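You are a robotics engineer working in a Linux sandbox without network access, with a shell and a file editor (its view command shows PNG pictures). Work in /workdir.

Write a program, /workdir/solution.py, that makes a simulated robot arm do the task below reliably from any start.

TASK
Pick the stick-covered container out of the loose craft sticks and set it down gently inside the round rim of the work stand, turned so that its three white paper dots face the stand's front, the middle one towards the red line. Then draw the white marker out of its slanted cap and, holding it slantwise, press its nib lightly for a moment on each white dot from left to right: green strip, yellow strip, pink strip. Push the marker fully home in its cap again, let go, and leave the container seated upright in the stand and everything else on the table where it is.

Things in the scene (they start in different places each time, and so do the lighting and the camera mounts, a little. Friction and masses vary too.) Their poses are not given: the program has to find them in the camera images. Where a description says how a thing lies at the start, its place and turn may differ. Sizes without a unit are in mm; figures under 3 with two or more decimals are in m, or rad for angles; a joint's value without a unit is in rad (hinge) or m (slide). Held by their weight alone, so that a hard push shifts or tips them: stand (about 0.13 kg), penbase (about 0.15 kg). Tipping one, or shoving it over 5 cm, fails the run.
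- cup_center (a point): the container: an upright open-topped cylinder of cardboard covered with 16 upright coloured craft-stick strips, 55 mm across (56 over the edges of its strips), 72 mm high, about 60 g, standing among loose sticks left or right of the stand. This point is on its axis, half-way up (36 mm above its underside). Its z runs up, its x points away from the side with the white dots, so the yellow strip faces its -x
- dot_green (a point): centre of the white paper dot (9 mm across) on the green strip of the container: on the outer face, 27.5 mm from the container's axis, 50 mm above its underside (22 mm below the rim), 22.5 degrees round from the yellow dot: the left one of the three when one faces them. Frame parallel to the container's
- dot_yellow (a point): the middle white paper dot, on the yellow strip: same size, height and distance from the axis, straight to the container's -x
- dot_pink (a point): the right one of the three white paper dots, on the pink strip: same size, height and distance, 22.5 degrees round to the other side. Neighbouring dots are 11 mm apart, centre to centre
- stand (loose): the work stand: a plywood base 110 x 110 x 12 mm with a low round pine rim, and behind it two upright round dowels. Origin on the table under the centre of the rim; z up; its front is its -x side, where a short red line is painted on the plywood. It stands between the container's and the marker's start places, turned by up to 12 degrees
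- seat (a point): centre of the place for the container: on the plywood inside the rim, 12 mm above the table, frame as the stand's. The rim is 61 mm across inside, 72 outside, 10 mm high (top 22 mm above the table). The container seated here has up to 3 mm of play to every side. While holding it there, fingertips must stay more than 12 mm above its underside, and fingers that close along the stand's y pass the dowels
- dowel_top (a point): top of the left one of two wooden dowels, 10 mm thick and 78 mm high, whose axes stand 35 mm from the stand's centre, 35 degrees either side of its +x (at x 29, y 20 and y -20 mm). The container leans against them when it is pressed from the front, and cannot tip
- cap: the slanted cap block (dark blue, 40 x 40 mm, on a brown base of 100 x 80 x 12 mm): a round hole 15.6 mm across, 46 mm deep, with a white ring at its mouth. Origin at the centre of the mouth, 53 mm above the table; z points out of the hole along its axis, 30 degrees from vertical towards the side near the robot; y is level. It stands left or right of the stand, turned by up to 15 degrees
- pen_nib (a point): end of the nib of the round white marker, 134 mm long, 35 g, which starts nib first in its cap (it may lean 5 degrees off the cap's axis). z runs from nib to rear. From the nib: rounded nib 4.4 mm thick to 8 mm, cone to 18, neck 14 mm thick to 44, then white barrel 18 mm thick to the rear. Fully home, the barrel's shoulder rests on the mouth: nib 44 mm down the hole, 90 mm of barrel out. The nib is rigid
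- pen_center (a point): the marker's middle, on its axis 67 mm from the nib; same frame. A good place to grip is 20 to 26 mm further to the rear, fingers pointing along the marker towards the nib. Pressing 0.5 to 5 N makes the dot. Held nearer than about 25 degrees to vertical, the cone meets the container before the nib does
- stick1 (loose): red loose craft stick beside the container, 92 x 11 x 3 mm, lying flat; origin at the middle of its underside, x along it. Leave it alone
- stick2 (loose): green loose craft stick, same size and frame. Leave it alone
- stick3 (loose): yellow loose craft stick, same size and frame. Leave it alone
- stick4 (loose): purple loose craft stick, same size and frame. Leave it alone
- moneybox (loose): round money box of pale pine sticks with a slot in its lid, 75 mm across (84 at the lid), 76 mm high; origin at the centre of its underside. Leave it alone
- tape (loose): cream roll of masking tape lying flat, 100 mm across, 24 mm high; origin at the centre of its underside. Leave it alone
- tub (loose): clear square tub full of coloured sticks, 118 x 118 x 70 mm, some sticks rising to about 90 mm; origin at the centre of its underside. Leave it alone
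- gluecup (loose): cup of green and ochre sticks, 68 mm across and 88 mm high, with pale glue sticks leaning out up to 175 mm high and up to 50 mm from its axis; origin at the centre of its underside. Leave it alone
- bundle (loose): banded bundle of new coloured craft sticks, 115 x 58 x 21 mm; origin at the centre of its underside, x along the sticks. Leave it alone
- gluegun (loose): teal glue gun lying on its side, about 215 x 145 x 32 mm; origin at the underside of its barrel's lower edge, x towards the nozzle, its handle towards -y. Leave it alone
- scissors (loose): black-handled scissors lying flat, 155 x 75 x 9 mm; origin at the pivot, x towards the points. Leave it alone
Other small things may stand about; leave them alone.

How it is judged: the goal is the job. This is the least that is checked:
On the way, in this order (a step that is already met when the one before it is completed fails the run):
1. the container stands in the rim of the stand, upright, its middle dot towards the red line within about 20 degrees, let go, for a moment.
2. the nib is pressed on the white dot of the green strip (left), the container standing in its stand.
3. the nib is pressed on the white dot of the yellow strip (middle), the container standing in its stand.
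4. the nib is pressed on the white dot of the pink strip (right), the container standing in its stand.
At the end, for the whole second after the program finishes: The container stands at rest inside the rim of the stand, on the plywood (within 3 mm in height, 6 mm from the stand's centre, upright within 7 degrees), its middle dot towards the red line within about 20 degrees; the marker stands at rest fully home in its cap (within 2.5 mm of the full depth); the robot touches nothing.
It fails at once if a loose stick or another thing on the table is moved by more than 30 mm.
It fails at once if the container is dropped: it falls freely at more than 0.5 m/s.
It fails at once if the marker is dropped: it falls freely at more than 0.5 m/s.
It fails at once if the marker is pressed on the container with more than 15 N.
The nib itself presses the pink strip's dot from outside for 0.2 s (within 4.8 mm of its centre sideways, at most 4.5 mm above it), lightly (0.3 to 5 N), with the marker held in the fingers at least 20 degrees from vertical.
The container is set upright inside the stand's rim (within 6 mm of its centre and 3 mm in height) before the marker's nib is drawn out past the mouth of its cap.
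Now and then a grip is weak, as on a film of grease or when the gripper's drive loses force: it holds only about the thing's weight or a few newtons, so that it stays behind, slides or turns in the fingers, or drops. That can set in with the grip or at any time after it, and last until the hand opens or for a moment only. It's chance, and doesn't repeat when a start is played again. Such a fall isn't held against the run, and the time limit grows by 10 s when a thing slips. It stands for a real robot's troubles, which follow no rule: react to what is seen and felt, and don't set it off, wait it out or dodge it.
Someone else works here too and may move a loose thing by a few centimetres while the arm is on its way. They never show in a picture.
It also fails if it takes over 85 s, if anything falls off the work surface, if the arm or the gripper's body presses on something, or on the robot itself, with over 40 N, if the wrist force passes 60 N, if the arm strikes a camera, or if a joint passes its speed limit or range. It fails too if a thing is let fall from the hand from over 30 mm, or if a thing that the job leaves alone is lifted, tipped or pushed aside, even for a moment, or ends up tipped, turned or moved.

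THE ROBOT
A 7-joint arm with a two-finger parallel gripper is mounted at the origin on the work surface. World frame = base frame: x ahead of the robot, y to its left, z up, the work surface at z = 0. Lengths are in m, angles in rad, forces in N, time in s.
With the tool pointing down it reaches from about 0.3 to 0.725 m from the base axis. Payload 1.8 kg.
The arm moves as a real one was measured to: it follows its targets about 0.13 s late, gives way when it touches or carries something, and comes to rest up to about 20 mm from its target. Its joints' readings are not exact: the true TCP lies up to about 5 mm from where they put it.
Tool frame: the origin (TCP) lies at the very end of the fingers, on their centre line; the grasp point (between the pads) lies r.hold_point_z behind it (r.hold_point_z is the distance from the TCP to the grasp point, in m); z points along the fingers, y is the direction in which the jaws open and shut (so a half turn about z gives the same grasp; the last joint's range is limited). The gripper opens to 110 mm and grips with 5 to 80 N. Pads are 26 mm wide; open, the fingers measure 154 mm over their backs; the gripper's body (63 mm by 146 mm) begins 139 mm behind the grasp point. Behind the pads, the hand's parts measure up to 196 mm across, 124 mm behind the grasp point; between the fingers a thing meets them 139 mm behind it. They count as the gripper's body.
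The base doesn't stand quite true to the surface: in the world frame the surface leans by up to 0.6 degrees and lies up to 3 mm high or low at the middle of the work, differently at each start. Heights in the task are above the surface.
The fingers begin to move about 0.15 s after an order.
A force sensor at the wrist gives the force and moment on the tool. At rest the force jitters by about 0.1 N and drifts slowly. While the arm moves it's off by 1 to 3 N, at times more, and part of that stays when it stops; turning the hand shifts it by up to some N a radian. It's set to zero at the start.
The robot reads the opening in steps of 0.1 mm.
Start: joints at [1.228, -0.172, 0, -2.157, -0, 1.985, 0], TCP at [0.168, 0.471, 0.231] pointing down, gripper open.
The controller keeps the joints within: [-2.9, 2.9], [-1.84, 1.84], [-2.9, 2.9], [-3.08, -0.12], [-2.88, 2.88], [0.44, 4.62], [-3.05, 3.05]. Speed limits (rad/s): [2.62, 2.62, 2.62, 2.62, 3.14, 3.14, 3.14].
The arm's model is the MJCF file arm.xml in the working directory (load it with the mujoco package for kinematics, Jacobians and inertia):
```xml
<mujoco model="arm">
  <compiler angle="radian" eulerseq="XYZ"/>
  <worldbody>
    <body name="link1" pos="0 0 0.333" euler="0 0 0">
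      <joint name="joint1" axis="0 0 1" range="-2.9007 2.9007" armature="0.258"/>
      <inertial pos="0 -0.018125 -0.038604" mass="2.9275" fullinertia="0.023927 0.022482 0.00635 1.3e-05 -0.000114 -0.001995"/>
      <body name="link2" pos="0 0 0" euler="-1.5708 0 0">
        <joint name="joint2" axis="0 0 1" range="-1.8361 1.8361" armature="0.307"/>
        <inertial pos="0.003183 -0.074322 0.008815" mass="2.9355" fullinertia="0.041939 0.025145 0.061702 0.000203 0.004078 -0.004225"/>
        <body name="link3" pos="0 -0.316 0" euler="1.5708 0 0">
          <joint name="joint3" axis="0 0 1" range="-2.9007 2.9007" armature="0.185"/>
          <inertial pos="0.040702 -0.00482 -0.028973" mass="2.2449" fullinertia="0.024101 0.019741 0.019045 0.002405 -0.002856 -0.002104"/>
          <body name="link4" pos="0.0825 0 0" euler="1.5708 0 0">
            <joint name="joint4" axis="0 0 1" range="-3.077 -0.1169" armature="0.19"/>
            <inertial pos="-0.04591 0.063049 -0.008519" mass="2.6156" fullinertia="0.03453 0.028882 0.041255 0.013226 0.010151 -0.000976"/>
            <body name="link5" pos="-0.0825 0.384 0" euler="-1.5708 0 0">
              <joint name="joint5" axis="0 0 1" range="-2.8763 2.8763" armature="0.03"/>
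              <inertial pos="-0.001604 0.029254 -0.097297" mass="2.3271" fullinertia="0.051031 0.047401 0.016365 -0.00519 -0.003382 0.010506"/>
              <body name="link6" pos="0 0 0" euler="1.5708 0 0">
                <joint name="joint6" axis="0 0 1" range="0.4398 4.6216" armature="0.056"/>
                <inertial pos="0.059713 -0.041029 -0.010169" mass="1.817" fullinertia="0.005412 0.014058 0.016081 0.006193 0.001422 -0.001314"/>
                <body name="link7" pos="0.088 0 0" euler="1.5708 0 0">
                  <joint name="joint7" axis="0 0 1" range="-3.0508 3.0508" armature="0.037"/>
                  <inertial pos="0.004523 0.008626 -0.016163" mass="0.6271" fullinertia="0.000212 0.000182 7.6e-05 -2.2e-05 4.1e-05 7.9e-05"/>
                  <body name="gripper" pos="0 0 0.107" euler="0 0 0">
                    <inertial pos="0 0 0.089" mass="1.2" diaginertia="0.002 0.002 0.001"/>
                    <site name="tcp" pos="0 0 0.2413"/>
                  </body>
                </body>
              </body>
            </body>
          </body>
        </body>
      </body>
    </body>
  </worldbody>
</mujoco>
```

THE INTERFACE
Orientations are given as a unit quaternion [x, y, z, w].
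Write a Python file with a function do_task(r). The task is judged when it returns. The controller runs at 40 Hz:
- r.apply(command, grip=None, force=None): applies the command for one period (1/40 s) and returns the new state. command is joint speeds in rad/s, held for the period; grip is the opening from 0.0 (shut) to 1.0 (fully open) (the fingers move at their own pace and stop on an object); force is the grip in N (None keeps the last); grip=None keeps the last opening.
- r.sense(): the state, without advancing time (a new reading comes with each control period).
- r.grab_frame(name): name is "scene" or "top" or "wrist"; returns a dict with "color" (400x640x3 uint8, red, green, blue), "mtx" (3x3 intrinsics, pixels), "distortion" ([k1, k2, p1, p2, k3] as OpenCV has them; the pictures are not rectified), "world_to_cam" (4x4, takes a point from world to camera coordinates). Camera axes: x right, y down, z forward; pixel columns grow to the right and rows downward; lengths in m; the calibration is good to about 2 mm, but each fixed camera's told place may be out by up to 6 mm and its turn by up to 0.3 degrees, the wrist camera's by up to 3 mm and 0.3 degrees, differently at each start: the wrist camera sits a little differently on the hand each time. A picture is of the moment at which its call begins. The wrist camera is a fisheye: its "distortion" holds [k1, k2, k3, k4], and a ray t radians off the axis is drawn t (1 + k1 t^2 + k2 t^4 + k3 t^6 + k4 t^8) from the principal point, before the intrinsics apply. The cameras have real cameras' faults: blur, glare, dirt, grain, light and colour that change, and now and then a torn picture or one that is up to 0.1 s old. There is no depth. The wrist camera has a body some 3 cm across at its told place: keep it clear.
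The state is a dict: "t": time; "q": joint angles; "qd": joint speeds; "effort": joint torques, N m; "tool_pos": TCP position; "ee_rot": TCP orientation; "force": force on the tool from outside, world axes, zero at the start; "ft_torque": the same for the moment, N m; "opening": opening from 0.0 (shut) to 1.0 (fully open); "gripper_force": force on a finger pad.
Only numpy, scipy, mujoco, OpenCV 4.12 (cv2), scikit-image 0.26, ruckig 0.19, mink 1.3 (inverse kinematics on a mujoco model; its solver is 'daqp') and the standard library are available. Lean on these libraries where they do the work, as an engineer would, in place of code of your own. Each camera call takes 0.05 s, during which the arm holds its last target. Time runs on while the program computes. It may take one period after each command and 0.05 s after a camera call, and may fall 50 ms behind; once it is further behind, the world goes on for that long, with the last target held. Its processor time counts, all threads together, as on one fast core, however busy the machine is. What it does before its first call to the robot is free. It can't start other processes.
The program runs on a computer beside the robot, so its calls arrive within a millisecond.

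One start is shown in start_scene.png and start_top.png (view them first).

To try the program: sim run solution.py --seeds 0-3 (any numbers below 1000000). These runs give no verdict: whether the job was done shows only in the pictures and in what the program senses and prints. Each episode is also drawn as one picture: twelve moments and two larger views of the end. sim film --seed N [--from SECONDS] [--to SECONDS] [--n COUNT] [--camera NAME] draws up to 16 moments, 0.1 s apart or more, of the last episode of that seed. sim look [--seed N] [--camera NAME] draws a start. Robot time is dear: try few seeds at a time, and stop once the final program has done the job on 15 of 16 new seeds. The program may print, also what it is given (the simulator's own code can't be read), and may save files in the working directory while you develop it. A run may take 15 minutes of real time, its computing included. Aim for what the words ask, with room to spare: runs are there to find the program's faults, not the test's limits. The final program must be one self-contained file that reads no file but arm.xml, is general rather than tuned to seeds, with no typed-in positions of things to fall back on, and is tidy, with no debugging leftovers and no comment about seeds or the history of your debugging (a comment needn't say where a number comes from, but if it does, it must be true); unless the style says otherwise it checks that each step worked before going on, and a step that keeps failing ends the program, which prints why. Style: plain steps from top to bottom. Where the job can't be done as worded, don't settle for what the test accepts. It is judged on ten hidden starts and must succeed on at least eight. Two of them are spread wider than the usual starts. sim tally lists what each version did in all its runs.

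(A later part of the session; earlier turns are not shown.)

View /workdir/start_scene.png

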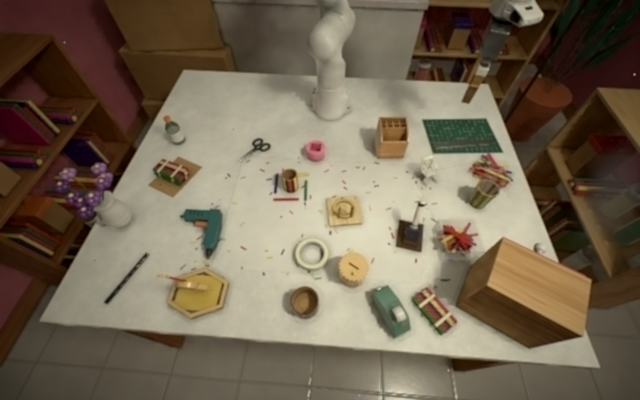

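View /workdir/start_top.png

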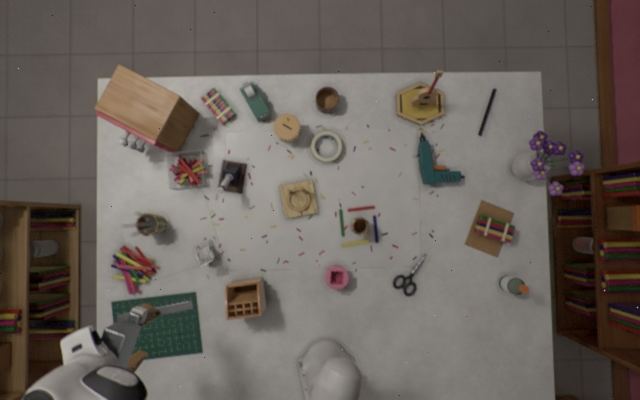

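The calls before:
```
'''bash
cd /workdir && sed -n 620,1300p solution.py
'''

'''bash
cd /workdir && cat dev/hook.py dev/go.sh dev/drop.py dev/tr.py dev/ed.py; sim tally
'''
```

```text


def steps(low, high, size=0.0025):
    return np.arange(low, high + size / 2, size)


def moved(a, b, by):
    return np.linalg.norm(a[:2] - b[:2]) > by


def pixels_apart(view, a, b):
    """How far two sets of points lie apart in the picture. Along the line of sight it tells little."""
    return np.linalg.norm(view.project(a) - view.project(b), axis=-1).max()


def best_fit(view, model, tries):
    """The fit from the first (start, spread), unless a later one is clearly better."""
    best = None, -1.0
    for start, spread in tries:
        best = max(best, fit([view], model, start, spread), key=lambda f: f[1] + 0.06 * (f is best))
    return best


def reachable_heading(yaw, position):
    """The heading nearest to this one that the last joint can turn the hand to."""
    bearing = np.arctan2(position[1], position[0])
    return bearing + np.clip(wrap(yaw - bearing), -2.95, 2.95)


def relocate(view, thing, p, reach=0.05):
    """A thing's pose from one view, at the height known already. It may have been moved since."""
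    spread = np.array(thing.spread)
    spread[2] = 0.0003
    best, quality = fit([view], thing.model, p, spread)
    shifts = grid(steps(-reach, reach), steps(-reach, reach), [0])
    for turn in (0, -0.15, 0.15, -0.3, 0.3) if len(p) > 3 else (0,):
        start, _ = search(view, thing.model, p + turn * (np.arange(len(p)) == 3), shifts)
        if turn or moved(start, best, 0.003):
            best, quality = max((best, quality), fit([view], thing.model, start, spread), key=lambda f: f[1])
        if quality > GOOD_FIT + 0.15:
            break
    if quality < GOOD_FIT:
        raise Retry(f"the {thing.name} cannot be made out")
    return best


def view_from(arm, x, y, heading=0.0):
    """Look down from over this place, or from as near to it as the arm can go."""
    tcp = np.array([x, y]) - put(frame(np.zeros(3), heading), arm.mount[:3, 3])[:2]
    radius, bearing = np.linalg.norm(tcp), np.arctan2(tcp[1], tcp[0])
    arm.rise_to(SAFE_HEIGHT - 0.015)
    arm.move(hand_pose([*tcp * np.clip(radius, 0.33, 0.72) / radius, SAFE_HEIGHT],
                       np.clip(heading, bearing - 2.9, bearing + 2.9)))
    return arm.look()


def locate(arm, thing, p, ahead=0.0, reach=0.05, heading=0.0):
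    """A thing's pose from one view from either side, and those views."""
    side, views = 1.0 if arm.pose[1] > p[1] else -1.0, []
    for _ in range(4):
        views.append(view_from(arm, p[0] + ahead, p[1] + side * 0.12, heading))
        side = -side
        before, p = p, relocate(views[-1], thing, p, reach)
        if len(views) > 1 and not moved(before, p, 0.012):
            both, quality = fit(views[-2:], thing.model, (before + p) / 2, thing.spread)
            if quality > GOOD_FIT:
                return both, views[-2:]
    raise Retry(f"the views of the {thing.name} disagree")


# ---------------------------------------------------------------- the container

CUP_GRIP_HEIGHT = 0.026
CARRY_HEIGHT = RIM_TOP + 0.008


def find_container(arm, scene):
    """The container's place and yaw. A place where it is not found goes to the back of the list."""
    scene.cups.append(scene.cups.pop(0))
    cup, views = locate(arm, CUP, scene.cups[-1], reach=0.07, heading=arm.pose[3] * (len(scene.cups) == 1))
    yaw, match = cup_yaw(views, cup)
    if match < 0.5:
        raise Retry("the container's strips cannot be made out")
    scene.cups = [cup]
    return cup, yaw


def grip_container(arm, scene, cup, yaw):
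    """Grip it from above, the dots away from the camera. Returns its pose in the hand."""
    heading = reachable_heading(yaw, cup)
    arm.open(0.088)
    for height, speed, leeway in ((0.115, 0.55, 0.013), (CUP_GRIP_HEIGHT, 0.13, 0.006)):
        guard = arm.pushed_back(-UP, 8) if height < CUP_HEIGHT else None
        if arm.move(hand_pose(cup + height * UP, heading), speed, guard):
            raise Retry("the fingers met something on the way down")
        expected, cup = cup, relocate(arm.look(), CUP, cup)
        scene.cups = [cup]
        if moved(cup, expected, leeway):
            raise Retry("the container has been moved")
    if not arm.close(CUP_WIDTH, 25):
        raise Retry("the container is not firmly between the fingers")

    view = arm.look()
    upright = np.r_[put(np.linalg.inv(view.hand), cup), 0, wrap(yaw - heading)]
    tries = [(upright + [lean * CUP_HEIGHT, 0, 0, lean, 0], [0.004, 0.004, 0.0005, 0.005 + abs(lean) / 2, 0.2])
             for lean in (0, -0.08, 0.08, -0.16, 0.16)]
    held, quality = best_fit(view.from_hand(), held_cup_model, tries)
    if quality < GOOD_FIT:
        raise Retry("the container cannot be made out in the hand")
    # The fingers centre the container, so any offset seen across them is the camera's.
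    arm.camera_shift[1] -= held[1]
    held[1] = 0
    return held


def look_past_container(arm, held):
    """A view with the container in the hand, and its pose there: `held` itself unless it has slipped."""
    view = arm.look()
    close_up = view.from_hand()
    tries = [(held - [0, 0, slide, 0, 0], [0.001, 0.001, 0.005, 0.01, 0.05]) for slide in steps(0, 0.028, 0.007)]
    now, quality = best_fit(close_up, held_cup_model, tries)
    if quality < GOOD_FIT or not arm.has(CUP_WIDTH):
        raise Slipped("the container is no longer seen in the hand")
    ends = [put(frame(p, 0, p[3]), [[0, 0, 0], CUP_HEIGHT * UP]) for p in (held, now)]
    view.hiders.append(put(view.hand @ frame(now, 0, now[3]), rings(0.029, 0, CUP_HEIGHT)))
    return view, now if pixels_apart(close_up, *ends) > 1.3 else held


def over_stand(scene, held, x, y, z):
    """The hand pose that holds the container upright at this place of the stand, dots to its front."""
    target = put(frame(scene.stand, scene.stand[3]), [x, y, z])
    return pose_holding(held[:3], target, scene.stand[3] - held[4], -held[3])


def carry_to_stand(arm, scene, held):
    """Carry the container low and round the dowels to just over the rim. Returns its pose in the hand.

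    If it slips as it is lifted it is gripped anew. If it slips on the way, the rim is the nearest
    clear place for it, so it is carried on, a little higher.
    """
    def dropped():
        return not arm.has(CUP_WIDTH)

    side, height = np.sign(arm.pose[1] - scene.stand[1]), CARRY_HEIGHT
    arm.move(np.r_[arm.pose[:2], over_stand(scene, held, 0, 0, height)[2], arm.pose[3:]], 0.1)
    if look_past_container(arm, held)[1] is not held or not arm.holds(CUP_WIDTH):
        raise Slipped("the container slips as it is lifted")
    for _ in range(3):
        arm.move(over_stand(scene, held, -0.06, side * 0.1, height), 0.3, dropped)
        view, now = look_past_container(arm, held)
        scene.stand, _ = fit([view], stand_model, relocate(view, STAND, scene.stand), STAND.spread)
        if now is not held:
            if now[2] < -CUP_GRIP_HEIGHT - 0.022:
                raise Slipped("the container is sliding out of the fingers")
            held, height = now, CARRY_HEIGHT + 0.006
            arm.rise_to(over_stand(scene, held, 0, 0, height)[2])
        arm.move(over_stand(scene, held, -0.006, 0, height), 0.2, dropped)
        view, held = look_past_container(arm, held)
        expected, scene.stand = scene.stand, relocate(view, STAND, scene.stand)
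        if not moved(scene.stand, expected, 0.005):
            return held
    raise Retry("the stand keeps moving")


def lower_into_rim(arm, scene, held):
    """Lower the container until it is felt to stand on the plywood, a little aside if it meets the rim."""
    for x, y in ((0, 0), (-0.0025, 0), (0.002, 0), (0, 0.0025), (0, -0.0025)):
        arm.move(over_stand(scene, held, x, y, RIM_TOP + 0.004), 0.05)
        arm.wait(0.15)
        arm.move(over_stand(scene, held, x, y, SEAT_HEIGHT - 0.008), 0.013, arm.pushed_back(-UP, 2.0))
        arm.yield_to_contact()
        if put(arm.frame(), held[:3])[2] > scene.stand[2] + SEAT_HEIGHT + 0.006:
            _, held = look_past_container(arm, held)
        if put(arm.frame(), held[:3])[2] < scene.stand[2] + SEAT_HEIGHT + 0.006:
            return
    raise Retry("the container does not go down into the rim")


def let_go_of_container(arm):
    arm.open(0.08)
    arm.wait(0.35)
    arm.shift(0.06 * UP, 0.2)


def put_container_down(arm, scene):
    """After a failed try: lower the container, if it is still in the hand, until it stands, and let go."""
    if arm.has(CUP_WIDTH):
        arm.wait(0.2)
        arm.shift((scene.stand[2] + CUP_GRIP_HEIGHT - 0.002 - arm.pose[2]) * UP, 0.025, arm.pushed_back(-UP, 2.5))
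        arm.yield_to_contact()
    if arm.pose[2] < 0.1:
        on_stand = not moved(arm.pose, scene.stand, 0.06)
        scene.cups = [np.r_[arm.pose[:2], scene.stand[2] + on_stand * (SEAT_HEIGHT + 0.003)]]
        let_go_of_container(arm)


def check_seated(arm, scene):
    """Measure the container in the stand, which must be in the rim with its dots to the front."""
    seated, views = locate(arm, SEATED, np.r_[scene.stand, 0, 0], ahead=-0.07)
    cup = seated[:3] + np.r_[seated[4:], SEAT_HEIGHT]
    yaw, match = cup_yaw(views, cup)
    scene.stand, scene.cups, scene.dots_turn = seated[:4], [cup], wrap(yaw - seated[3])
    _, upright = fit(views, cup_model, cup, [0.001, 0.001, 0.001])
    if np.hypot(*seated[4:]) > 0.005 or upright < GOOD_FIT or match < 0.5 or abs(scene.dots_turn) > np.radians(12):
        raise Retry("the container does not sit right in the stand")
    scene.seated = seated


def seat_container(arm, scene):
    cup, yaw = find_container(arm, scene)
    if moved(cup, scene.stand, 0.08):
        scene.stand[2] = cup[2]
    held = grip_container(arm, scene, cup, yaw)
    held = carry_to_stand(arm, scene, held)
    lower_into_rim(arm, scene, held)
    let_go_of_container(arm)
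    check_seated(arm, scene)


# ---------------------------------------------------------------- the marker

PEN_SLANT = np.radians(38)
PEN_DROOP = -0.03
TRAVEL_HEIGHT = 0.105
HOVER = 0.052


def nib_in_hand(scene):
    return held_pen_frame(scene.pen)[:3, 3]


def marker_in_cap(view, cap):
    """The marker's pose in the cap, or None if the empty cap fits the picture much better."""
    cap, empty = fit([view], cap_model, relocate(view, CAP, cap), [0.01, 0.01, 0.0003, 0.1])
    capped, full = fit([view], capped_model, np.r_[cap, 0, PEN_DROOP, 0], [0.01, 0.01, 0.0003, 0.1, 0.06, 0.02, 0.01])
    return capped if full > empty - 0.24 else None


def check_marker_in_cap(view, scene):
    capped = marker_in_cap(view, scene.cap)
    if capped is None:
        scene.lying = np.r_[scene.cap[:2] - [0.07, 0], scene.cap[2] + PEN_WIDTH / 2]
        raise Retry("the marker is not in its cap")
    return capped


def grip_marker(arm, scene):
    """Grip the marker in its cap, slantwise across the pads, and note how it lies in the hand."""
    capped = np.r_[scene.cap, 0, PEN_DROOP, 0]
    if not scene.cap_measured:
        capped[2] = scene.stand[2]
        capped, _ = locate(arm, CAPPED, capped)
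    scene.cap, scene.cap_measured = capped[:4], False

    def grip_pose(back):
        pen = capped_pen_frame(capped)
        return pose_holding((arm.r.hold_point_z - back) * UP, put(pen, PEN_GRIP * UP), capped[3],
                            np.arccos(pen[2, 2]) - PEN_SLANT)

    arm.open(0.045)
    arm.move(grip_pose(0.09))
    view = arm.look()
    check_marker_in_cap(view, scene)
    capped = relocate(view, CAPPED, capped)
    scene.cap = capped[:4]
    if moved(grip_pose(0.09), arm.pose, 0.004):
        arm.move(grip_pose(0.09))
    if arm.move(grip_pose(0), 0.13, arm.pushed_back(-UP, 8)):
        raise Retry("the fingers met something on the way down")
    capped = relocate(arm.look(), CAPPED, capped)
    scene.cap_measured = True
    if moved(capped, scene.cap, 0.004):
        raise Retry("the cap has been moved")
    if not arm.close(PEN_WIDTH, 40):
        raise Retry("the marker is not firmly between the fingers")
    view = arm.look()
    capped = relocate(view, CAPPED, capped, 0.005)
    pen = np.linalg.inv(view.hand) @ capped_pen_frame(capped)
    scene.cap = capped[:4]
    scene.pen = np.r_[put(pen, PEN_GRIP * UP) * [1, 0, 1], np.arctan2(-pen[0, 2], pen[2, 2])]


def ridge(poses, heights):
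    """Points on the side of the held marker that faces the camera, for many poses at once."""
    c, s = np.cos(poses[:, 3:]), np.sin(poses[:, 3:])
    axis, out = np.c_[-s, 0 * s, c], np.c_[c, 0 * s, s]
    return (poses[:, :3] + PEN_WIDTH / 2 * out)[:, None] + axis[:, None] * (np.array(heights) - PEN_GRIP)[:, None]


def marks_seen(close_up, poses):
    """For each pose, how clearly both the marker's shoulder and its band show where they should."""
    points = ridge(poses, [0.030, 0.036, 0.0415, 0.047, 0.0495, 0.058, 0.1155, 0.117, 0.1305, 0.121, 0.126])
    light = np.log(8 + np.mean([pale(close_up.colour(close_up.project(points + [0, y, 0])))
                                for y in (-0.0025, 0, 0.0025)], axis=0))
    neck, barrel, beside_band, band = np.split(light, [3, 6, 9], axis=1)
    return np.sqrt(np.maximum(barrel.min(1) - neck.max(1), 0) * np.maximum(beside_band.min(1) - band.max(1), 0))


def marker_in_hand(close_up, pen, just_drawn):
    """How the marker lies in the hand now, and whether that is a slip from how it lay before.

    One picture cannot tell a slide along the marker from a turn with a drop. A slide is the
    likelier while it is being drawn, and a turn after that.
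    """
    drops_and_turns = grid([0], steps(-0.03, 0.002, 0.001), steps(-0.72, 0.3, 0.02))
    slides = grid(steps(-0.01, 0.002, 0.001), [0], steps(-0.045, 0.015, 0.001)) @ held_pen_frame(pen)[:3, :3].T
    kinds = []
    for poses, spread, likelier in ((pen + np.c_[np.zeros(len(drops_and_turns)), drops_and_turns],
                                     [0.0005, 0.001, 0.005, 0.05], not just_drawn),
                                    (pen + np.c_[slides, np.zeros(len(slides))],
                                     [0.003, 0.001, 0.003, 0.003], just_drawn)):
        seen = marks_seen(close_up, poses)
        kinds.append((seen.max() * (1 if likelier else 0.6), poses[seen.argmax()], spread))
    seen, start, spread = max(kinds, key=lambda kind: kind[0])
    if seen < 0.05 or marks_seen(close_up, pen[None])[0] > 0.5 * seen:
        start, spread = pen, [0.002, 0.001, 0.002, 0.02]
    now, _ = fit([close_up], held_pen_model, start, spread)
    if pixels_apart(close_up, *ridge(np.array([pen, now]), [PEN_DEPTH, 0.119])) > (1.8 if just_drawn else 1.2):
        return now, True
    return fit([close_up], held_pen_model, pen, [0.001, 0.001, 0.0005, 0.005])[0] if just_drawn else pen, False


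def look_past_marker(arm, scene, just_drawn=False):
    """A view with the marker in the hand, and whether it has slipped there. Notes how it lies now."""
    view = arm.look()
    if not arm.has(PEN_WIDTH):
        raise Slipped("the marker has left the fingers")
    scene.pen, slipped = marker_in_hand(view.from_hand(), scene.pen, just_drawn)
    view.hiders += [put(view.hand, part.corners) for part in held_pen_model(scene.pen)[1:4:2]]
    return view, slipped


def look_with_marker_firm(arm, scene, just_drawn=False):
    view, slipped = look_past_marker(arm, scene, just_drawn)
    if slipped:
        raise Slipped("the marker has slipped")
    return view


def move_nib(arm, scene, target, yaw, slant, speed=0.4, until=None):
    """Bring the nib to the target, the marker at this slant from the vertical."""
    return arm.move(pose_holding(nib_in_hand(scene), target, yaw, slant - scene.pen[3]), speed, until)


def travel(arm, scene, target, yaw, slant):
    """Take the nib over the top of everything to a target."""
    def dropped():
        return not arm.has(PEN_WIDTH)

    rise = max(scene.stand[2] + TRAVEL_HEIGHT - 0.01 - put(arm.frame(), nib_in_hand(scene))[2], 0)
    if arm.shift(rise * UP, 0.4, dropped) or move_nib(arm, scene, target, yaw, slant, until=dropped):
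        raise Slipped("the marker has left the fingers")


def draw_marker(arm, scene):
    grip_marker(arm, scene)
    arm.shift(mouth_frame(scene.cap)[:3, 2] * (PEN_DEPTH + HOVER), 0.09)
    look_with_marker_firm(arm, scene, just_drawn=True)


def press(arm, tip, dot, inward):
    """Press the nib's ball on the dot for a moment. Returns whether the force was felt and held."""
    force, felt = arm.feeler(tip, inward), []
    while len(felt) < 160 and arm.holds(PEN_WIDTH) and (put(arm.frame(), tip) - dot) @ inward < 0.009:
        felt.append(force())
        # The light stand slides before the force gets large: then a weaker, longer press has to do.
        if len(felt) > 30 and (min(felt[-15:]) > 0.52 or min(felt[-28:]) > 0.35):
            return True
        speed = np.clip((1.0 - felt[-1]) * 0.007, -0.004, 0.007)
        # Bearing down a little, as a hand does, keeps the stand from sliding so soon.
        sink = 0.6 * (felt[-1] > 0.2 and speed > 0 and put(hand_frame(arm.pose), tip)[2] > dot[2] - 0.001)
        arm.step(arm.pose + np.r_[speed * DT * (inward - sink * UP), 0, 0])
    return False


def press_dot(arm, scene, angle):
    def before_stand(x, z):
        return put(frame(scene.seated, scene.seated[3]), [-x, 0, z])

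    if scene.pen is None:
        draw_marker(arm, scene)
    if not arm.holds(PEN_WIDTH):
        raise Slipped("the grip on the marker has gone weak")
    if moved(put(arm.frame(), nib_in_hand(scene)), scene.seated, 0.06):
        travel(arm, scene, before_stand(0.06, TRAVEL_HEIGHT), scene.seated[3], scene.pen[3])
        scene.seated = relocate(look_with_marker_firm(arm, scene), SEATED, scene.seated)
        move_nib(arm, scene, before_stand(0.042, 0.065), scene.seated[3], scene.pen[3], 0.2)
        scene.seated = relocate(look_with_marker_firm(arm, scene), SEATED, scene.seated)

    seated, tip = scene.seated, put(held_pen_frame(scene.pen), NIB_RADIUS * UP)
    inward = frame(np.zeros(3), seated[3] + scene.dots_turn + angle)[:3, 0]
    dot = seated[:3] + np.r_[seated[4:], SEAT_HEIGHT + DOT_HEIGHT] - (CUP_RADIUS + NIB_RADIUS) * inward
    arm.move(pose_holding(tip, dot - 0.004 * inward, seated[3]), 0.1)
    arm.wait(0.35)
    pressed = press(arm, tip, dot, inward)
    arm.move(pose_holding(tip, dot - 0.009 * inward, seated[3]), 0.1)
    if not pressed and not arm.holds(PEN_WIDTH):
        raise Slipped("the grip on the marker has gone weak")
    scene.seated = relocate(look_with_marker_firm(arm, scene), SEATED, seated)
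    if not pressed or moved(scene.seated, seated, 0.008):
        raise Retry("the nib was not felt on the dot")


def centre_in_hole(arm, scene, across):
    """With the marker's cone in the hole, feel for the walls on either side and go midway."""
    walls = []
    for direction in (across, -across):
        arm.wait(0.3)
        force = arm.feeler(nib_in_hand(scene), direction)
        arm.shift(0.009 * direction, 0.007, lambda: force() > 0.4)
        walls.append(arm.frame()[:3, 3] @ across)
        arm.shift(-0.001 * direction, 0.02)
    arm.shift((np.mean(walls) - arm.pose[:3] @ across) * across, 0.02)


def push_marker_home(arm, scene):
    """Bring the marker in the hand back into its cap, push it home and let go."""
    def to_height(height, speed):
        move_nib(arm, scene, put(mouth_frame(scene.cap), height * UP), scene.cap[3], CAP_SLANT, speed)

    def depth():
        return -put(np.linalg.inv(mouth_frame(scene.cap)) @ arm.frame(), nib_in_hand(scene))[2]

    def push_to(goal, speed, newtons):
        inward = -mouth_frame(scene.cap)[:3, 2]
        arm.wait(0.15)
        stopped = arm.shift((goal - depth()) * inward, speed, arm.pushed_back(inward, newtons))
        if stopped:
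            arm.yield_to_contact()
        return stopped

    travel(arm, scene, put(mouth_frame(scene.cap), HOVER * UP), scene.cap[3], CAP_SLANT)
    for _ in range(3):
        view, slipped = look_past_marker(arm, scene)
        expected, scene.cap = scene.cap, relocate(view, CAP, scene.cap)
        if not slipped and not moved(scene.cap, expected, 0.003):
            break
        to_height(HOVER, 0.2)
    to_height(0.008, 0.14)
    if not arm.has(PEN_WIDTH):
        raise Slipped("the marker has left the fingers")

    x, y, outward = mouth_frame(scene.cap)[:3, :3].T
    for across in (x, y, x, None):
        if not push_to(PEN_DEPTH - 0.006, 0.035, 3.5):
            push_to(PEN_DEPTH + 0.008, 0.01, 2.2)
        if depth() > 0.03:
            return let_go_of_marker(arm, scene)
        if across is None or depth() < 0.004:
            break
        arm.shift(0.003 * outward, 0.03)
        centre_in_hole(arm, scene, across)
    if depth() < 0.004:
        # The nib met the block's face, which shows where along the camera's line of sight it is.
        sight = nib_in_hand(scene) - arm.mount[:3, 3]
        scene.pen[:3] += sight * depth() / (arm.frame()[:3, :3] @ sight @ outward)
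    arm.shift(outward * (depth() + HOVER), 0.07)
    raise Retry("the marker does not go into its cap")


def let_go_of_marker(arm, scene):
    scene.pen = None
    arm.open(0.045)
    arm.wait(0.35)
    arm.shift(np.clip(SAFE_HEIGHT - arm.pose[2], 0, 0.075) * UP, 0.2)


def find_lying_marker(view, around):
    """The marker on the table near a place, by its dark neck, white barrel and dark band, or None."""
    cell, half, rim = 0.0015, 115, 45
    x, y = np.mgrid[-half - rim:half + rim, -half - rim:half + rim] * cell + around[:2, None, None]
    z = around[2]
    table = np.dstack([x, y, np.full_like(x, z)])
    rgb = cv2.GaussianBlur(view.colour(view.project(table)), (0, 0), 0.8)
    light = np.log(8 + rgb.max(2))
    colourful = light - np.log(8 + rgb.min(2)) + 10 * view.hidden(table, view.hiders)
    found = []
    for heading in np.radians(np.arange(0, 360, 4)):
        def at(image, heights, asides=(0,)):
            spots = put(frame(np.zeros(3), heading), grid(PEN_GRIP - np.array(heights), asides, [0]))
            return np.array([image[i:i + 2 * half, j:j + 2 * half]
                             for i, j in rim + np.round(spots[:, :2] / cell).astype(int)])
        neck = at(light, [0.022, 0.030, 0.038], [-0.002, 0.002]).max(0)
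        band = at(light, [0.1235], [-0.003, 0.003]).max(0)
        barrel = at(light, [0.049, 0.06, 0.075, 0.09, 0.105, 0.114]).min(0)
        round_neck = at(light, [0.032], [-0.014, 0.014]).min(0) + 0.15
        round_band = np.minimum(at(light, [0.1235], [-0.016, 0.016]).min(0), at(light, [0.134])[0]) + 0.15
        score = (np.minimum(np.minimum(barrel, round_neck) - neck, np.minimum(barrel, round_band) - band)
                 - np.maximum(at(colourful, [0.026, 0.036, 0.1235]).mean(0) - 0.3, 0))
        i, j = np.unravel_index(score.argmax(), score.shape)
        found.append((score.max(), [x[rim + i, rim + j], y[rim + i, rim + j], z, heading]))
    tries = [(start, [0.01, 0.01, 0.0003, 0.15]) for _, start in sorted(found, reverse=True)[:6]]
    pose, quality = best_fit(view, lying_pen_model, tries)
    return pose if quality > 0.62 else None


def pick_up_marker(arm, scene, lying):
    """Take the marker off the table. Returns whether it is held at a slant at which it can be capped.

    The more the hand leans towards the nib, the less it has to lean back at the cap.
    """
    def above(height, tilt):
        return hand_pose(lying[:3] + height * UP, reachable_heading(lying[3], lying), tilt)

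    def can_be_capped_from(tilt):
        at_cap = hand_pose(put(mouth_frame(scene.cap), 0.03 * UP), scene.cap[3], CAP_SLANT + tilt - np.pi / 2)
        return arm.can_follow(above(0.11, tilt), above(0, tilt), above(0.05, tilt), above(0.11, 0), at_cap)

    tilt = next(filter(can_be_capped_from, np.radians([40, 32, 24])), 0.0)
    arm.open(0.042)
    arm.move(above(0.11, tilt))
    arm.move(above(0.03, tilt), 0.2)
    lying, quality = fit([arm.look()], lying_pen_model, lying, [0.01, 0.01, 0.001, 0.15])
    if quality < GOOD_FIT:
        raise Retry("the marker cannot be made out on the table")
    arm.move(above(0.012, tilt), 0.1)
    arm.wait(0.1)
    arm.move(above(-0.016, tilt), 0.025, arm.pushed_back(-UP, 2.5))
    arm.yield_to_contact()
    arm.shift(0.001 * UP, 0.05)
    if not arm.close(PEN_WIDTH, 40):
        raise Retry("the marker is not firmly between the fingers")
    scene.pen = np.r_[put(np.linalg.inv(arm.frame()), lying[:3]) * [1, 0, 1], np.pi / 2 - tilt]
    arm.shift(0.05 * UP, 0.3)
    arm.move(above(0.11, 0), 0.4)
    return tilt > 0


def turn_marker_round(arm, lying):
    """Lay the marker, just lifted, back in its place with its nib towards the robot, where the hand can lean."""
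    bearing = np.arctan2(lying[1], lying[0])
    heading = bearing + np.copysign(2.6, arm.pose[3] - bearing)
    arm.move(hand_pose(arm.pose[:3] - 0.02 * frame(np.zeros(3), bearing)[:3, 0], heading), 0.3)
    arm.shift(-0.1 * UP, 0.3)
    arm.wait(0.15)
    arm.shift(-0.025 * UP, 0.025, arm.pushed_back(-UP, 2.0))
    arm.yield_to_contact()


def fetch_marker(arm, scene):
    """Look for a marker that has left the fingers and, unless it is in its cap, take it back there."""
    if scene.lying is None:
        scene.lying = np.r_[arm.pose[:2], scene.stand[2] + PEN_WIDTH / 2]
    for _ in range(2):
        let_go_of_marker(arm, scene)
        arm.open(0.1)
        view = view_from(arm, *scene.lying[:2], heading=arm.pose[3])
        if not moved(scene.lying, scene.cap, 0.13) and marker_in_cap(view, scene.cap) is not None:
            scene.lying = None
            return
        lying = find_lying_marker(view, scene.lying)
        if lying is None:
            scene.lying[0] -= 0.07
            raise Retry("the fallen marker is not to be seen")
        scene.lying = lying
        if pick_up_marker(arm, scene, lying):
            scene.lying = None
            return push_marker_home(arm, scene)
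        turn_marker_round(arm, lying)
    let_go_of_marker(arm, scene)
    raise Failed("the marker lies where the hand cannot lean enough to take it back to its cap")


def renew_grip(arm, scene, why):
    """After a failed try: a marker that has slipped or fallen goes back into its cap, to be gripped anew."""
    if scene.pen is None and scene.lying is None:
        let_go_of_marker(arm, scene)
    elif scene.pen is None or not arm.has(PEN_WIDTH):
        fetch_marker(arm, scene)
    elif isinstance(why, Slipped) or abs(scene.pen[3] - PEN_SLANT) > 0.1:
        push_marker_home(arm, scene)


def cap_marker(arm, scene):
    if scene.pen is None:
        draw_marker(arm, scene)
    push_marker_home(arm, scene)
    if check_marker_in_cap(arm.look(), scene)[6] > 0.003:
        raise Retry("the marker is not fully home")


# ---------------------------------------------------------------- the job

def attempt(what, step, recover):
    """Try a step up to four times, putting things right in between."""
    why = None
    for _ in range(4):
        try:
            if why is not None:
                recover(why)
            return step()
        except Retry as failure:
            why = failure
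            print(f"{what}: {why}")
    raise Failed(f"{what} keeps failing: {why}")


def do_task(r):
    arm = Arm(r)
    try:
        stand, cap, cups = survey(r)
        scene = SimpleNamespace(stand=stand, cap=cap, cups=cups, cap_measured=False, seated=None, dots_turn=0.0, pen=None,
                                lying=None)
        arm.move(hand_pose([0.33, 0.30, 0.22], 0.6))

        attempt("seating the container", lambda: seat_container(arm, scene),
                lambda why: put_container_down(arm, scene))
        for colour, angle in DOTS:
            attempt(f"pressing the {colour} dot", lambda: press_dot(arm, scene, angle),
                    lambda why: renew_grip(arm, scene, why))
        attempt("capping the marker", lambda: cap_marker(arm, scene), lambda why: renew_grip(arm, scene, why))
        print("Done.")
    except Failed as why:
        print(f"Stopped: {why}.")
```

```text

# ======== dev recording
import pickle as _pk, traceback as _tb, time as _time
np.set_printoptions(precision=4,suppress=True,linewidth=200)
_L=dict(steps=[],views=[],fits=[])
_step,_look,_fit,_task=Arm.step,Arm.look,fit,do_task
def _s(self,pose,**k):
    _step(self,pose,**k);_L['steps'].append((self.pose.copy(),self.state));_L['arm']=self
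    if self.state['t']>globals().get('TMAX',84.3): raise TimeoutError
def _l(self,*a,**k):
    v=_look(self,*a,**k);v.idx=len(_L['views']);v.t=self.state['t'];v.state=self.state;v.shift=self.camera_shift.copy();_L['views'].append(v);return v
def fit(views,model,start,spread,*a,**k):
    p,q=_fit(views,model,start,spread,*a,**k)
    _L['fits'].append(dict(views=[getattr(v,'idx',-1) for v in views],hiders=[list(v.hiders) for v in views],model=model.__name__,cams=[v.to_camera for v in views],start=np.array(start),spread=spread,p=p,q=q,parts=[(x.corners,x.shade and x.shade.__name__,x.behind,x.weight) for x in model(p)]));return p,q
Arm.step,Arm.look=_s,_l
_press,_cs,_gc,_lgm,_lgc,_cy=press,check_seated,grip_container,let_go_of_marker,let_go_of_container,cup_yaw
def press(arm,tip,dot,inward):
    n=len(_L['steps']);z=arm.load(8);lev=np.cross(put(arm.frame(),tip)-put(arm.frame(),arm.SENSOR),-inward)
    ok=_press(arm,tip,dot,inward);st=_L['steps'][n:]
    f=np.array([(s['ft_torque']-z[3:])@lev/(lev@lev) for _,s in st]);P=np.array([put(arm.forward(s['q']+arm.READING_OFFSET),tip)-dot for _,s in st])*1e3
    k=np.argmax(np.convolve(f,np.ones(3)/3,'same')>.2)
    print(f"  t{arm.state['t']:.1f} press {ok} dur {len(f)/40:.1f} f {f[-16:].mean():.2f} max {f.max():.2f} touch {P[k]@inward:.1f} end {P[-1]@inward:.1f} side {P[-1]@np.cross(UP,inward):.1f} z {P[-1,2]:.1f}");return ok
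def cup_yaw(*a):
    o=_cy(*a);print('  yaw %.0f match %.2f'%(np.degrees(o[0]),o[1]),a[1]);return o
def check_seated(arm,scene):
    print('  stand',scene.stand);_cs(arm,scene);print(f"  t{arm.state['t']:.1f} seated",scene.seated,round(np.degrees(scene.dots_turn),1))
def grip_container(arm,*a):
    h=_gc(arm,*a);_L['held']=h;print(f"  t{arm.state['t']:.1f} held",h,arm.camera_shift[1].round(4));return h
def let_go_of_container(arm):
    if 'held' in _L: print('  down at',put(arm.frame(),_L['held'][:3])-[0,0,.012])
    _lgc(arm)
def let_go_of_marker(arm,scene):
    if scene.pen is not None: print(f"  t{arm.state['t']:.1f} nib in cap",put(np.linalg.inv(mouth_frame(scene.cap))@arm.frame(),nib_in_hand(scene)),scene.cap,scene.pen,'stand',scene.seated)
    _lgm(arm,scene)

_mih,_cih=marker_in_hand,centre_in_hole
def marker_in_hand(u,pen,j):
    o=_mih(u,pen,j)
    if o[1]: print(f'  t{u.t:.1f} SLIP',pen,'->',o[0])
    return o
def centre_in_hole(arm,scene,ac):
    g=lambda:put(np.linalg.inv(mouth_frame(scene.cap))@arm.frame(),nib_in_hand(scene))*1e3
    a=g();_cih(arm,scene,ac);print(f"  t{arm.state['t']:.1f} centre",a.round(1),g().round(1))
def do_task(r):
    try: _task(r)
    except Exception: print(_tb.format_exc())
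    g=np.array([[s['t'],s['opening']*110,s['gripper_force']] for _,s in _L['steps']]);w=np.convolve((g[:,2]>0.1)&(g[:,2]<12),np.ones(5),'same')>=5
    if w.any(): print('  WEAK',g[w][0],g[w][-1],w.sum()/40)
    print('  final',_L['fits'][-1]['p']);Q={}
    for i in range(len(_L['views'])):
        for m in {f['model'] for f in _L['fits'] if i in f['views']}: Q.setdefault(m,[]).append(max(f['q'] for f in _L['fits'] if i in f['views'] and f['model']==m))
    print('  minq',{k[:-6]:round(float(min(v)),2) for k,v in Q.items()})
    name='%08d'%(_time.time()*1000%1e8)
    _L.pop('arm',None)
    _L['views']=[{**v.__dict__,'rgb':v.rgb.astype(np.uint8)} for v in _L['views']]
    _pk.dump(_L,open(f'data/run_{name}.pkl','wb'));print('LOG',name)
#!/bin/bash
cd /workdir; cat solution.py $2 dev/hook.py > dev/run.py; sim run dev/run.py --seeds $1 > data/out.txt; cat data/out.txt
awk '/^seed [0-9]+:/{s=$2;sub(":","",s)} /LOG/{system("mv data/run_"$2".pkl data/s"s".pkl")}' data/out.txt

_st0=Arm.step;_D=dict(n=None)
def _drop_step(self,pose,**k):
    if _D['n'] is not None:
        _D['n']-=1
        if _D['n']==0: k=dict(grip=0.24);print('  INJECT drop at',self.pose)
        if _D['n']==-9: k=dict(grip=0.0)
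    _st0(self,pose,**k)
Arm.step=_drop_step
_tr=travel
def travel(arm,scene,*a):
    if _D['n'] is None: _D['n']=WHEN
    _tr(arm,scene,*a)
import sys;sys.path[:0]=['.','dev']
from show import *;from plot import plot
L=load(sys.argv[1]);a,b=map(float,sys.argv[2:4]);st=[s for s in L['steps'] if a<=s[1]['t']<=b]
g=lambda k:np.array([s[k] for _,s in st]);t=g('t');H=np.array([h for h,_ in st]);e=g('tool_pos')-H[:,:3]
plot([('pose',(H[:,:3]-H[0,:3])*1e3),('err',(e-np.median(e,0))*1e3),('F',g('force')-np.median(g('force'),0)),('M',g('ft_torque')-np.median(g('ft_torque'),0)),('gap',g('opening')*110),('gf',g('gripper_force'))],t,sys.argv[4] if len(sys.argv)>4 else 'data/m.png',H=180)
s=open('/workdir/solution.py').read()
def rep(a,b):
    global s
    assert s.count(a)==1,(s.count(a),a); s=s.replace(a,b)
def between(a,b,new):
    global s
    i=s.index(a);j=s.index(b,i) if b else len(s);s=s[:i]+new+s[j:]
def save(): open('/workdir/solution.py','w').write(s)
versions 1-3: 5 runs
version 4, dev/run.py: 1 runs, on seeds 1; peak wrist force 3 N, highest fall 0 mm, largest shift of a thing to be left alone 0 mm
version 5, dev/run.py: 1 runs, on seeds 1; peak wrist force 4 N, highest fall 0 mm, largest shift of a thing to be left alone 0 mm
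version 6, dev/run.py: 4 runs, on seeds 0-3; peak wrist force 6 N, highest fall 1 mm, largest shift of a thing to be left alone 0 mm
version 7, dev/run.py: 4 runs, on seeds 0-3; peak wrist force 8 N, highest fall 0 mm, largest shift of a thing to be left alone 0 mm
version 8, dev/run.py: 6 runs, on seeds 4-9; peak wrist force 6 N, highest fall 0 mm, largest shift of a thing to be left alone 1 mm
version 9, dev/run.py: 1 runs, on seeds 10; peak wrist force 6 N, highest fall 66 mm, largest shift of a thing to be left alone 0 mm
version 10, dev/run.py: 1 runs, on seeds 11; peak wrist force 5 N, highest fall 27 mm, largest shift of a thing to be left alone 0 mm
version 11, dev/run.py: 1 runs, on seeds 10; peak wrist force 5 N, highest fall 66 mm, largest shift of a thing to be left alone 1 mm
version 12, dev/run.py: 1 runs, on seeds 11; peak wrist force 8 N, highest fall 21 mm, largest shift of a thing to be left alone 0 mm
version 13, dev/run.py: 1 runs, on seeds 10; peak wrist force 9 N, highest fall 76 mm, largest shift of a thing to be left alone 7 mm
version 14, dev/run.py: 1 runs, on seeds 11; peak wrist force 6 N, highest fall 27 mm, largest shift of a thing to be left alone 0 mm
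version 15, dev/run.py: 1 runs, on seeds 11; peak wrist force 8 N, highest fall 21 mm, largest shift of a thing to be left alone 0 mm
The program as it stands hasn't run.
```

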